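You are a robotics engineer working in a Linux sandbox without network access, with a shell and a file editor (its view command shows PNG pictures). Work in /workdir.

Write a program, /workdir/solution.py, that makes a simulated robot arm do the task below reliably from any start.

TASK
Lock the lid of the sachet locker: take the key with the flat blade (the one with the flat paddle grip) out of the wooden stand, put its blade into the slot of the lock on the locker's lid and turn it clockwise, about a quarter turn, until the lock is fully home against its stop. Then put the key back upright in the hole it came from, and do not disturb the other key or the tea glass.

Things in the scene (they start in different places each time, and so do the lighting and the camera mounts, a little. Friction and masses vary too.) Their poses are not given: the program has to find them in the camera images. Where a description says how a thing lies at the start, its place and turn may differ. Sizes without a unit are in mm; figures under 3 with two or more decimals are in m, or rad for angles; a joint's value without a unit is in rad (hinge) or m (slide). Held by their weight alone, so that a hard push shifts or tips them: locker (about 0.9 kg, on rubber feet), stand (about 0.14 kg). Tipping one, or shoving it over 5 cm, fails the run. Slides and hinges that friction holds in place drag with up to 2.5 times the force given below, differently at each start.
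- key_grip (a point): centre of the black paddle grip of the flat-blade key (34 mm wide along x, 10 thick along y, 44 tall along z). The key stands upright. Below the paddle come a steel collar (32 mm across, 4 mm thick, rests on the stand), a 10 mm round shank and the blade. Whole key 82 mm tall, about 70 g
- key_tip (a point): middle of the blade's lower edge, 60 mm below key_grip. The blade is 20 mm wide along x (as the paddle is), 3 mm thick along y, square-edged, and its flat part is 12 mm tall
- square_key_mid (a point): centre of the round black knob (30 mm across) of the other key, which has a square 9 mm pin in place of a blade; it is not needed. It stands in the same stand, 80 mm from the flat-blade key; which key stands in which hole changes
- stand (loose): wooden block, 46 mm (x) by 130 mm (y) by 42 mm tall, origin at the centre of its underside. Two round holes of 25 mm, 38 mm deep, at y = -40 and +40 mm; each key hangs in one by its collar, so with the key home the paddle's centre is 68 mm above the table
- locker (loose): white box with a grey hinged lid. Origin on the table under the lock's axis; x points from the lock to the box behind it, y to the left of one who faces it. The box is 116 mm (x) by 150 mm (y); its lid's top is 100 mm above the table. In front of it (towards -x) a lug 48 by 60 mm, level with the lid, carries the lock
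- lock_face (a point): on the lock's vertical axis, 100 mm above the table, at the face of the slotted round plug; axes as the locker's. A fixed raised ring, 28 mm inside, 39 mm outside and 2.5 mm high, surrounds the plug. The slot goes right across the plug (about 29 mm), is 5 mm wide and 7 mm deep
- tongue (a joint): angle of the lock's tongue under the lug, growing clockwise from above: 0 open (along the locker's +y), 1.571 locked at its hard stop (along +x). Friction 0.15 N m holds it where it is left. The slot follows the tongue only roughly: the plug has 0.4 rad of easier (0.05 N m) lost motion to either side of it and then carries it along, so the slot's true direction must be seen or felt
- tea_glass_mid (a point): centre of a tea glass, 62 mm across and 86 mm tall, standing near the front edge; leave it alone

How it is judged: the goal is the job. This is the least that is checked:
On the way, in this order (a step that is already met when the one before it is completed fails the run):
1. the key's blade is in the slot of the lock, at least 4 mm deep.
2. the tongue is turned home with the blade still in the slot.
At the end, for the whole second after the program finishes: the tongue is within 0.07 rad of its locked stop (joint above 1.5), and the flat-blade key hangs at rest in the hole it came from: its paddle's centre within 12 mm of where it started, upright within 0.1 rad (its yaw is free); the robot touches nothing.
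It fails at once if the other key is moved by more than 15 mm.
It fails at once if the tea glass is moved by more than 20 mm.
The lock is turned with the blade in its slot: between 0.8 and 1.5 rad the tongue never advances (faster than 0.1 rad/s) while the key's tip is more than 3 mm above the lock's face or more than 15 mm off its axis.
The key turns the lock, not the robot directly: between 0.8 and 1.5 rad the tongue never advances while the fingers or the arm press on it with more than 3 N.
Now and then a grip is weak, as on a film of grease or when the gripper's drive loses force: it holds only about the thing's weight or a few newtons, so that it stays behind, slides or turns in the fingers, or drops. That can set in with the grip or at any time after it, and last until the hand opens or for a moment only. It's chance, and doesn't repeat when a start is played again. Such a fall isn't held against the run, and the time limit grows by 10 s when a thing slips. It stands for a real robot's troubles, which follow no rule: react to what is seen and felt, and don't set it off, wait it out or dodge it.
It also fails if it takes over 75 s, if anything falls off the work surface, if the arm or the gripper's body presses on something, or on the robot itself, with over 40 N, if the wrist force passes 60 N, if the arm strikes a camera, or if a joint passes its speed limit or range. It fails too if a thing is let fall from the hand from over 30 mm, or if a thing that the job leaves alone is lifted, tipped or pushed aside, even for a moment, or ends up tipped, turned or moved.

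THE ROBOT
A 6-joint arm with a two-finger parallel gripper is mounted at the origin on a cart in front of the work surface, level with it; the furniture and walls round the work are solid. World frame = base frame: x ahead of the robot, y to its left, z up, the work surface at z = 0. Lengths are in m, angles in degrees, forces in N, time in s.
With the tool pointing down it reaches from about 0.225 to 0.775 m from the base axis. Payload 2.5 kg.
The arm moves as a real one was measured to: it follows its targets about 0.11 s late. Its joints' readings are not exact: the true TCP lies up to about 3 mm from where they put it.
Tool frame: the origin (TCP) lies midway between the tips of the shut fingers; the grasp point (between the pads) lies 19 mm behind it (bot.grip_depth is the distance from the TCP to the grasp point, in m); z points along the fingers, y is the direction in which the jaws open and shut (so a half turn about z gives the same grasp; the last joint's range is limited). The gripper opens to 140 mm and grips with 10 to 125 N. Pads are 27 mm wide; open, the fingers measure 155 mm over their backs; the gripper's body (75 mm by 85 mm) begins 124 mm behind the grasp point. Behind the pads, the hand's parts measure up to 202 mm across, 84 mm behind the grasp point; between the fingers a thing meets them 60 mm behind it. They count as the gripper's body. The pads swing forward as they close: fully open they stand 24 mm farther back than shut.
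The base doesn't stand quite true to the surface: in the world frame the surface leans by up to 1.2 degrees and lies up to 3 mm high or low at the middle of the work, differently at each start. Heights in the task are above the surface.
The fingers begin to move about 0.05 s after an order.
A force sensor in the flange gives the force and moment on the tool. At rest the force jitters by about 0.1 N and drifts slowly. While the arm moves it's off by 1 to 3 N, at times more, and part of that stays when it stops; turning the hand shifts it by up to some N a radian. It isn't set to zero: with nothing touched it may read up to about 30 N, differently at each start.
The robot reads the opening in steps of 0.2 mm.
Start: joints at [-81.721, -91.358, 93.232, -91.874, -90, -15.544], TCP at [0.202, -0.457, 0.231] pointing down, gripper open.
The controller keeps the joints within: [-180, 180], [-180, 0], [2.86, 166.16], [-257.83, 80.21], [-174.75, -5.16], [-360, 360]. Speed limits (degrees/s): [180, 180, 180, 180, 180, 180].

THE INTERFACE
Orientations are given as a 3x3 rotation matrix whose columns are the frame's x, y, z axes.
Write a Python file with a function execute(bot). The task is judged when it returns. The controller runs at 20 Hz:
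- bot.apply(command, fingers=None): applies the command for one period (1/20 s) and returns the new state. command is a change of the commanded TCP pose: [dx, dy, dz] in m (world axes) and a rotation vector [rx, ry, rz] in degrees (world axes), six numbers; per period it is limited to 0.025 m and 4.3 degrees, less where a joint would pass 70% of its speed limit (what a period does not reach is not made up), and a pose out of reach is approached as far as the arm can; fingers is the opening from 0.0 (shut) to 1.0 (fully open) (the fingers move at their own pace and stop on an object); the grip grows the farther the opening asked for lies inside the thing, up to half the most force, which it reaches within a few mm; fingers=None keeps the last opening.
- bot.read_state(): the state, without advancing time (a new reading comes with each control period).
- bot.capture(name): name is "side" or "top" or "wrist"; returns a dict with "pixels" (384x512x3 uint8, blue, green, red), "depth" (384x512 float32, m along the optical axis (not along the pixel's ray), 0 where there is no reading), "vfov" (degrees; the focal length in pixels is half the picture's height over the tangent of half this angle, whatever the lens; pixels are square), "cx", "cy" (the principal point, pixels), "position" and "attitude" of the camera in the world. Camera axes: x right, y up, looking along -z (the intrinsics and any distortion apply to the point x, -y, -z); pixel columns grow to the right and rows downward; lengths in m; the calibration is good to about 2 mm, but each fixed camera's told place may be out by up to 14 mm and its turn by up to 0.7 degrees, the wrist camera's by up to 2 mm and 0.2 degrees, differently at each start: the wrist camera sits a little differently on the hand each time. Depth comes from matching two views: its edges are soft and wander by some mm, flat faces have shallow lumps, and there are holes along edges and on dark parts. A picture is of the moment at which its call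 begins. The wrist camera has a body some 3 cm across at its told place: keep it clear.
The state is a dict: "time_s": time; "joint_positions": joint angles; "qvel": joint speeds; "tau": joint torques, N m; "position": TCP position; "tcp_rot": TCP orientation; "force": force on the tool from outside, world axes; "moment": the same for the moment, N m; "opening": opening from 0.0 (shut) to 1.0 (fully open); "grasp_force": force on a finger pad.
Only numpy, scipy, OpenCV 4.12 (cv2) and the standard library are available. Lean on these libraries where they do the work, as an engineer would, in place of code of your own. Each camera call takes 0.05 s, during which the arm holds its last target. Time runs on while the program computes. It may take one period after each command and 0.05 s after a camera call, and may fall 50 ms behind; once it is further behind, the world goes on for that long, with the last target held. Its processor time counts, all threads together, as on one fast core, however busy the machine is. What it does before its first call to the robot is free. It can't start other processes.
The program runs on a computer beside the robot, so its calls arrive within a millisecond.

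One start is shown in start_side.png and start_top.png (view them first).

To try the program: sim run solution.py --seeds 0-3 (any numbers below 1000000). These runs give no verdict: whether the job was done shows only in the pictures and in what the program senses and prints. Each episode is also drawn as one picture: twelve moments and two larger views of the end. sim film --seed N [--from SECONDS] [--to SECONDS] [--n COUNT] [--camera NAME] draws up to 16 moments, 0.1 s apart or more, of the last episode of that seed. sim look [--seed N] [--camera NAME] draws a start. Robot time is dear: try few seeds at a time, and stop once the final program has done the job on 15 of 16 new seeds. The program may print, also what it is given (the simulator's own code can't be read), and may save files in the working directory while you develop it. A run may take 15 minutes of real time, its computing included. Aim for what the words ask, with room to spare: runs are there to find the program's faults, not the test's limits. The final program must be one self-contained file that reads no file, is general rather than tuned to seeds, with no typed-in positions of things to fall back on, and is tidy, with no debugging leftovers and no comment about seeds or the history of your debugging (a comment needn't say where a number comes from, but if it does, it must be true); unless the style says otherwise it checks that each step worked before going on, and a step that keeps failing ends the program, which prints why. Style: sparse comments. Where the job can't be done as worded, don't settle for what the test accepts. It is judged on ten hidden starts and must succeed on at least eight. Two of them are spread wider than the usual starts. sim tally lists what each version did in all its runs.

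View /workdir/start_side.png

View /workdir/start_top.png

```bash
cd /workdir; ls -la; sim --help; sim run --help; sim look --help; sim film --help; nproc; python3 -c "import cv2,scipy,matplotlib;print(1)"
```

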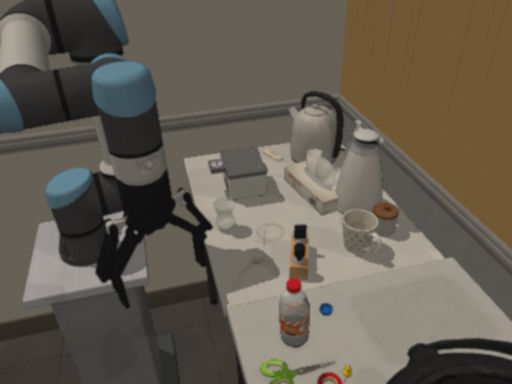

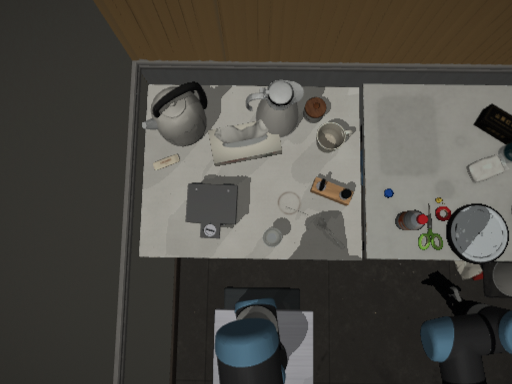

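```text
total 420
drwxr-xr-x  3 agent agent   4096 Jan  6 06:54 .
drwxr-xr-x 23 root  root    4096 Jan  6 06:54 ..
drwxr-xr-x  2 agent agent   4096 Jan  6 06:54 pics
-rw-r--r--  1 agent agent 213444 Jan  1  1970 start_side.png
-rw-r--r--  1 agent agent 197653 Jan  1  1970 start_top.png
usage: sim [-h] {run,look,film,tally} ...

positional arguments:
  {run,look,film,tally}

options:
  -h, --help            show this help message and exit
usage: sim run [-h] [--seeds SEEDS] [--film] program

positional arguments:
  program

options:
  -h, --help     show this help message and exit
  --seeds SEEDS
  --film
usage: sim look [-h] [--seed SEED] [--camera CAMERA]

options:
  -h, --help       show this help message and exit
  --seed SEED
  --camera CAMERA
usage: sim film [-h] [--seed SEED] [--from START] [--to STOP] [--n N]
                [--camera CAMERA]

options:
  -h, --help       show this help message and exit
  --seed SEED
  --from START
  --to STOP
  --n N
  --camera CAMERA
4
Traceback (most recent call last):
  File "<string>", line 1, in <module>
    import cv2,scipy,matplotlib;print(1)
    ^^^^^^^^^^^^^^^^^^^^^^^^^^^
ModuleNotFoundError: No module named 'matplotlib'
```

```bash
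cd /workdir; for s in 0 1 2 3 4 5; do sim look --seed $s --camera top; done; sim look --seed 0 --camera wrist; ls pics; sim tally
```

```text
picture: /workdir/pics/look_1.png
picture: /workdir/pics/look_2.png
picture: /workdir/pics/look_3.png
picture: /workdir/pics/look_4.png
picture: /workdir/pics/look_5.png
picture: /workdir/pics/look_6.png
picture: /workdir/pics/look_7.png
look_1.png
look_2.png
look_3.png
look_4.png
look_5.png
look_6.png
look_7.png
no runs yet
```

```bash
cd /workdir; python3 -c "
import cv2,numpy as np
im=[cv2.imread(f'pics/look_{i}.png') for i in range(1,8)]
print([i.shape for i in im])
cv2.imwrite('m.png',np.vstack([np.hstack(im[0:3]),np.hstack(im[3:6])]))"
```

View /workdir/m.png

View /workdir/pics/look_7.png

```text
[(384, 512, 3), (384, 512, 3), (384, 512, 3), (384, 512, 3), (384, 512, 3), (384, 512, 3), (384, 512, 3)]
```

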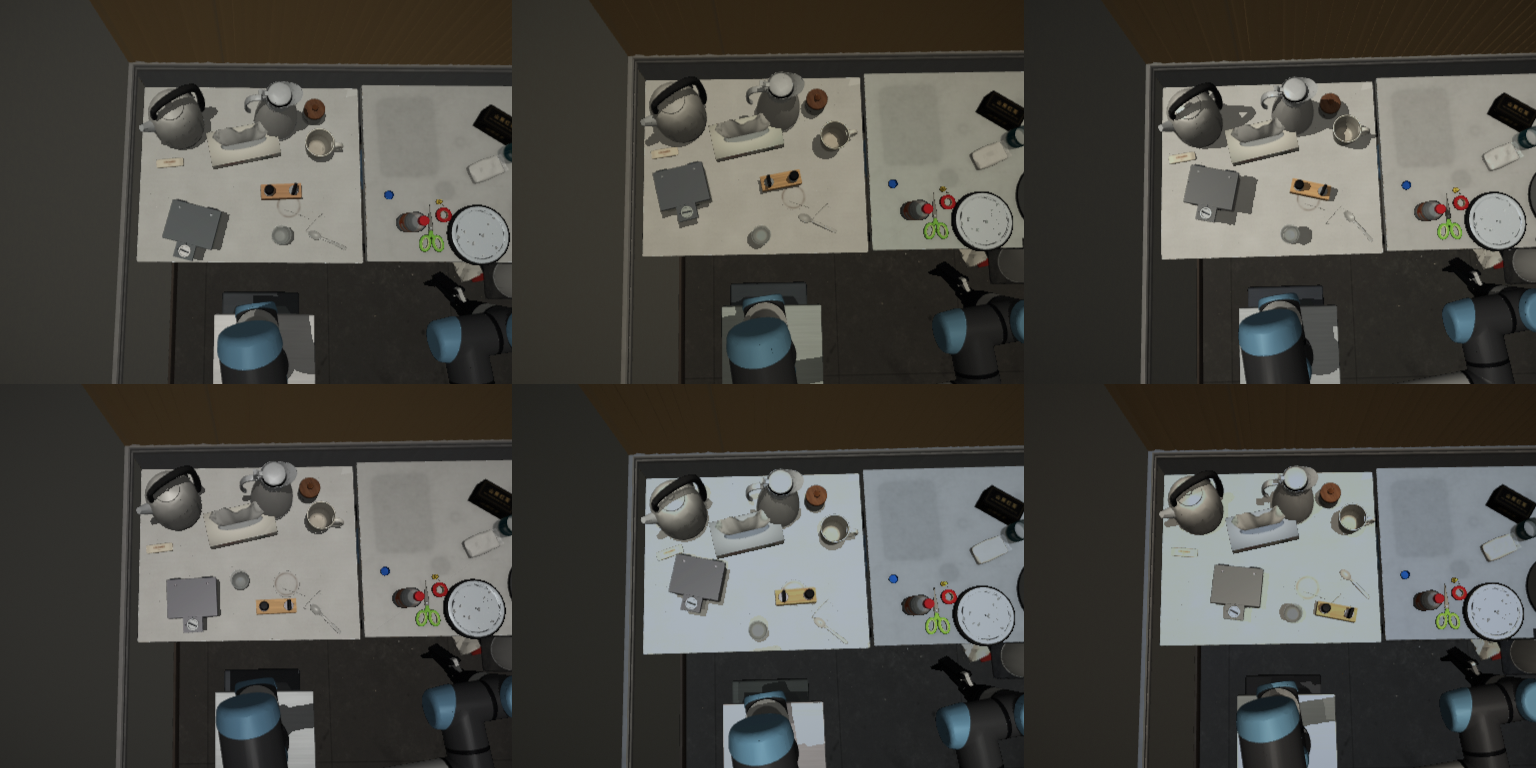

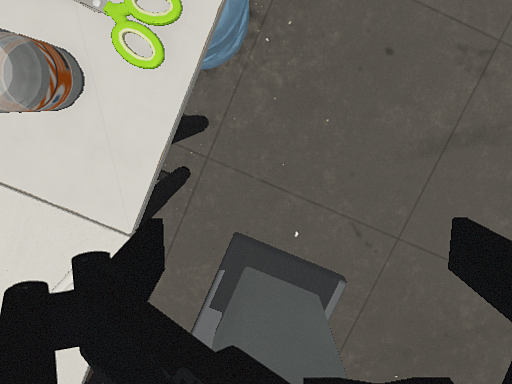

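```bash
cd /workdir; mkdir -p d; cat > e0.py <<'E'
import numpy as np,pickle,os,time
def execute(bot):
    s=bot.read_state()
    c={n:bot.capture(n) for n in ('top','side','wrist')}
    np.set_printoptions(precision=4,suppress=True)
    print(s,bot.grip_depth,[a for a in dir(bot) if a[0]!='_'])
    for n in c: print(n,{k:v for k,v in c[n].items() if k not in('pixels','depth')})
    pickle.dump((s,c),open('d/s_%d.pkl'%(time.time()*1000),'wb'))
E
sim run e0.py --seeds 0-5 | cut -c1-900 | head -90; ls d
```

```text
seed 0: ran (1.45 s)
  peaks (forces smoothed over 0.04 s; joint_speed as a share of its limit): {'wrist_N': 0.03, 'joint_speed': 0.0}
  printed:
    {'time_s': 0.0, 'joint_positions': array([-81.7214, -91.3581,  93.2324, -91.8738, -90.0002, -15.5455]), 'qvel': array([ 0.0213, -0.0231, -0.0537, -0.0095, -0.0477,  0.0179]), 'tau': array([ -0.1683, -22.0128, -23.7245,  -2.6986,  -0.0055,   0.0159]), 'position': array([ 0.202 , -0.4574,  0.2312]), 'tcp_rot': array([[ 0.4039, -0.9148, -0.    ],
           [-0.9148, -0.4039,  0.    ],
           [-0.    ,  0.    , -1.    ]]), 'force': array([  5.1005,   9.2774, -15.5061]), 'moment': array([ 0.2963, -0.0251,  0.0831]), 'grasp_force': 0.0, 'opening': 0.9995571428571428} 0.0188 ['PlanningError', 'apply', 'capture', 'grip_depth', 'read_state']
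    top {'vfov': 48.923975637548565, 'cx': 253.67245610813453, 'cy': 194.86924879125468, 'position': array([0.3399, 0.0219, 1.3932]), 'attitude': array([[-0.0031,  0.9896, -0.1437],
           [-0.9999, -0.0044, -0.0091],
           [-0.0096,  0.1436,  0.9896]])}
    side {'vfov': 46.25789747688984, 'cx': 258.45592302256506, 'cy': 190.4668503767887, 'position': array([ 0.1981, -1.0519,  0.7891]), 'attitude': array([[ 0.9551,  0.1825, -0.2333],
           [-0.2947,  0.5052, -0.8112],
           [-0.0302,  0.8435,  0.5363]])}
    wrist {'vfov': 48.624358373903206, 'cx': 255.27666032054506, 'cy': 190.70013573648438, 'position': array([ 0.2511, -0.5076,  0.455 ]), 'attitude': array([[-0.9153,  0.395 ,  0.0787],
           [-0.4028, -0.8972, -0.1809],
           [-0.0009, -0.1973,  0.9803]])}
seed 1: ran (1.45 s)
  peaks (forces smoothed over 0.04 s; joint_speed as a share of its limit): {'wrist_N': 0.02, 'joint_speed': 0.0}
  printed:
    {'time_s': 0.0, 'joint_positions': array([-81.7207, -91.3581,  93.2317, -91.8738, -90.0002, -15.5441]), 'qvel': array([ 0.0184,  0.019 , -0.0209, -0.0077,  0.1004,  0.041 ]), 'tau': array([  0.4037, -22.4826, -23.6779,  -2.6742,   0.0723,   0.0369]), 'position': array([ 0.202 , -0.4574,  0.2312]), 'tcp_rot': array([[ 0.4039, -0.9148, -0.    ],
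           [-0.9148, -0.4039, -0.    ],
           [ 0.    ,  0.    , -1.    ]]), 'force': array([ 1.2363, -9.2193, -4.0086]), 'moment': array([0.0251, 0.0056, 0.0047]), 'grasp_force': 0.0, 'opening': 0.9995571428571428} 0.0188 ['PlanningError', 'apply', 'capture', 'grip_depth', 'read_state']
    top {'vfov': 48.923975637548565, 'cx': 253.67245610813453, 'cy': 194.86924879125468, 'position': array([0.3522, 0.0313, 1.3822]), 'attitude': array([[-0.0189,  0.9944, -0.1039],
           [-0.9998, -0.0187,  0.0025],
           [ 0.0005,  0.1039,  0.9946]])}
    side {'vfov': 46.25789747688984, 'cx': 258.45592302256506, 'cy': 190.4668503767887, 'position': array([ 0.2293, -1.0379,  0.8282]), 'attitude': array([[ 0.9592,  0.1849, -0.2141],
           [-0.2816,  0.5504, -0.786 ],
           [-0.0275,  0.8142,  0.5799]])}
    wrist {'vfov': 48.624358373903206, 'cx': 255.27666032054506, 'cy': 190.70013573648438, 'position': array([ 0.2511, -0.5076,  0.455 ]), 'attitude': array([[-0.9153,  0.395 ,  0.0787],
           [-0.4028, -0.8972, -0.1809],
           [-0.0009, -0.1973,  0.9803]])}
seed 2: ran (1.45 s)
  peaks (forces smoothed over 0.04 s; joint_speed as a share of its limit): {'wrist_N': 0.03, 'joint_speed': 0.0}
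  printed:
    {'time_s': 0.0, 'joint_positions': array([-81.7201, -91.3581,  93.2324, -91.8738, -90.0002, -15.5434]), 'qvel': array([ 0.0044, -0.0114,  0.0162,  0.0283,  0.0377, -0.0388]), 'tau': array([ -0.2991, -22.0062, -23.7304,  -2.7035,  -0.01  ,  -0.0286]), 'position': array([ 0.202 , -0.4574,  0.2312]), 'tcp_rot': array([[ 0.4039, -0.9148, -0.    ],
           [-0.9148, -0.4039,  0.    ],
           [-0.    ,  0.    , -1.    ]]), 'force': array([ -0.3861,  -3.2049, -13.4067]), 'moment': array([ 0.0882, -0.1981,  0.0457]), 'grasp_force': 0.0, 'opening': 0.9995571428571428} 0.0188 ['PlanningError', 'apply', 'capture', 'grip_depth', 'read_state']
    top {'vfov': 48.923975637548565, 'cx': 253.67245610813453, 'cy': 194.86924879125468, 'position': array([ 0.3176, -0.0013,  1.4159]), 'attitude': array([[-0.0304,  0.9886, -0.1475],
           [-0.9993, -0.0334, -0.0183],
           [-0.0231,  0.1469,  0.9889]])}
    side {'vfov': 46.25789747688984, 'cx': 258.45592302256506, 'cy': 190.4668503767887, 'position': array([ 0.2201, -1.0502,  0.8024]), 'attitude': array([[ 0.9593,  0.1582, -0.234 ],
           [-0.2821,  0.5004, -0.8185],
           [-0.0124,  0.8512,  0.5247]])}
    wrist {'vfov': 48.624358373903206, 'cx': 255.27666032054506, 'cy': 190.70013573648438, 'position': array([ 0.2511, -0.5076,  0.455 ]), 'attitude': array([[-0.9153,  0.395 ,  0.0787],
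           [-0.4028, -0.8972, -0.1809],
           [-0.0009, -0.1973,  0.9803]])}
seed 3: ran (1.45 s)
  peaks (forces smoothed over 0.04 s; joint_speed as a share of its limit): {'wrist_N': 0.03, 'joint_speed': 0.0}
  printed:
    {'time_s': 0.0, 'joint_positions': array([-81.7207, -91.3581,  93.2317, -91.8738, -89.9995, -15.5441]), 'qvel': array([-0.0125,  0.0386, -0.0028,  0.0381, -0.0004, -0.0296]), 'tau': array([ -0.5017, -22.5071, -23.7097,  -2.6389,  -0.02  ,  -0.0056]), 'position': array([ 0.202 , -0.4574,  0.2312]), 'tcp_rot': array([[ 0.4039, -0.9148,  0.    ],
           [-0.9148, -0.4039, -0.    ],
           [ 0.    , -0.    , -1.    ]]), 'force': array([4.493 , 0.2386, 0.921 ]), 'moment': array([-0.0092, -0.0582,  0.0404]), 'grasp_force': 0.0, 'opening': 0.9995571428571428} 0.0188 ['PlanningError', 'apply', 'capture', 'grip_depth', 'read_state']
    top {'vfov': 48.923975637548565, 'cx': 253.67245610813453, 'cy': 194.86924879125468, 'position': array([0.309 , 0.0104, 1.4043]), 'attitude': array([[-0.012 ,  0.989 , -0.1471],
           [-0.9999, -0.0128, -0.0039],
           [-0.0057,  0.1471,  0.9891]])}
    side {'vfov': 46.25789747688984, 'cx': 258.45592302256506, 'cy': 190.4668503767887, 'position': array([ 0.1812, -1.0425,  0.802 ]), 'attitude': array([[ 0.9598,  0.1156, -0.256 ],
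           [-0.2771,  0.5384, -0.7958],
           [ 0.0458,  0.8347,  0.5488]])}
    wrist {'vfov': 48.624358373903206, 'cx': 255.27666032054506, 'cy': 190.70013573648438, 'position': array([ 0.2511, -0.5076,  0.455 ]), 'attitude': array([[-0.9153,  0.395 ,  0.0787],
           [-0.4028, -0.8972, -0.1809],
           [-0.0009, -0.1973,  0.9803]])}
seed 4: ran (1.45 s)
  peaks (forces smoothed over 0.04 s; joint_speed as a share of its limit): {'wrist_N': 0.02, 'joint_speed': 0.0}
  printed:
    {'time_s': 0.0, 'joint_positions': array([-81.7207, -91.3581,  93.2317, -91.8731, -90.0002, -15.5441]), 'qvel': array([ 0.002 ,  0.0182, -0.0085, -0.017 , -0.0012, -0.0014]), 'tau': array([  0.3389, -22.6837, -23.7   ,  -2.6588,  -0.012 ,  -0.0217]), 'position': array([ 0.202 , -0.4574,  0.2312]), 'tcp_rot': array([[ 0.4039, -0.9148, -0.    ],
           [-0.9148, -0.4039,  0.    ],
           [-0.    ,  0.    , -1.    ]]), 'force': array([-11.4731,  -1.1931,  -3.3362]), 'moment': array([-0.0554,  0.3147,  0.088 ]), 'grasp_force': 0.0, 'opening': 0.9995571428571428} 0.0188 ['PlanningError', 'apply', 'capture', 'grip_depth', 'read_state']
    top {'vfov': 48.923975637548565, 'cx': 253.67245610813453, 'cy': 194.86924879125468, 'position': array([0.3493, 0.0316, 1.3776]), 'attitude': array([[-0.0379,  0.9902, -0.1344],
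           [-0.9993, -0.0366,  0.0121],
           [ 0.007 ,  0.1347,  0.9909]])}
    side {'vfov': 46.25789747688984, 'cx': 258.45592302256506, 'cy': 190.4668503767887, 'position': array([ 0.214 , -1.0374,  0.8334]), 'attitude': array([[ 0.9599,  0.1548, -0.2336],
           [-0.2802,  0.5382, -0.7949],
           [ 0.0027,  0.8285,  0.56  ]])}
    wrist {'vfov': 48.624358373903206, 'cx': 255.27666032054506, 'cy': 190.70013573648438, 'position': array([ 0.2511, -0.5076,  0.455 ]), 'attitude': array([[-0.9153,  0.395 ,  0.0787],
           [-0.4028, -0.8972, -0.1809],
           [-0.0009, -0.1973,  0.9803]])}
seed 5: ran (1.45 s)
  peaks (forces smoothed over 0.04 s; joint_speed as a share of its limit): {'wrist_N': 0.02, 'joint_speed': 0.0}
  printed:
    {'time_s': 0.0, 'joint_positions': array([-81.7207, -91.3581,  93.2317, -91.8745, -90.0002, -15.5448]), 'qvel': array([ 0.0039,  0.0589, -0.0283, -0.0191,  0.011 , -0.011 ]), 'tau': array([ -0.2889, -21.9441, -23.7888,  -2.6763,  -0.0496,   0.0185]), 'position': array([ 0.202 , -0.4574,  0.2312]), 'tcp_rot': array([[ 0.4039, -0.9148, -0.    ],
           [-0.9148, -0.4039, -0.    ],
           [ 0.    ,  0.    , -1.    ]]), 'force': array([  1.9042, -10.8325,  -2.1972]), 'moment': array([-0.7477, -0.0722, -0.2988]), 'grasp_force': 0.0, 'opening': 0.9995571428571428} 0.0188 ['PlanningError', 'apply', 'capture', 'grip_depth', 'read_state']
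    top {'vfov': 48.923975637548565, 'cx': 253.67245610813453, 'cy': 194.86924879125468, 'position': array([0.3106, 0.0014, 1.4041]), 'attitude': array([[-0.0251,  0.9879, -0.1529],
           [-0.9996, -0.0273, -0.0119],
           [-0.016 ,  0.1526,  0.9882]])}
    side {'vfov': 46.25789747688984, 'cx': 258.45592302256506, 'cy': 190.4668503767887, 'position': array([ 0.2225, -1.0636,  0.7934]), 'attitude': array([[ 0.9656,  0.1547, -0.2089],
           [-0.259 ,  0.5042, -0.8238],
           [-0.0221,  0.8496,  0.5269]])}
    wrist {'vfov': 48.624358373903206, 'cx': 255.27666032054506, 'cy': 190.70013573648438, 'position': array([ 0.2511, -0.5076,  0.455 ]), 'attitude': array([[-0.9153,  0.395 ,  0.0787],
           [-0.4028, -0.8972, -0.1809],
           [-0.0009, -0.1973,  0.9803]])}
s_1799218583554.pkl
s_1799218583894.pkl
s_1799218584118.pkl
s_1799218584323.pkl
s_1799218591316.pkl
s_1799218592966.pkl
```

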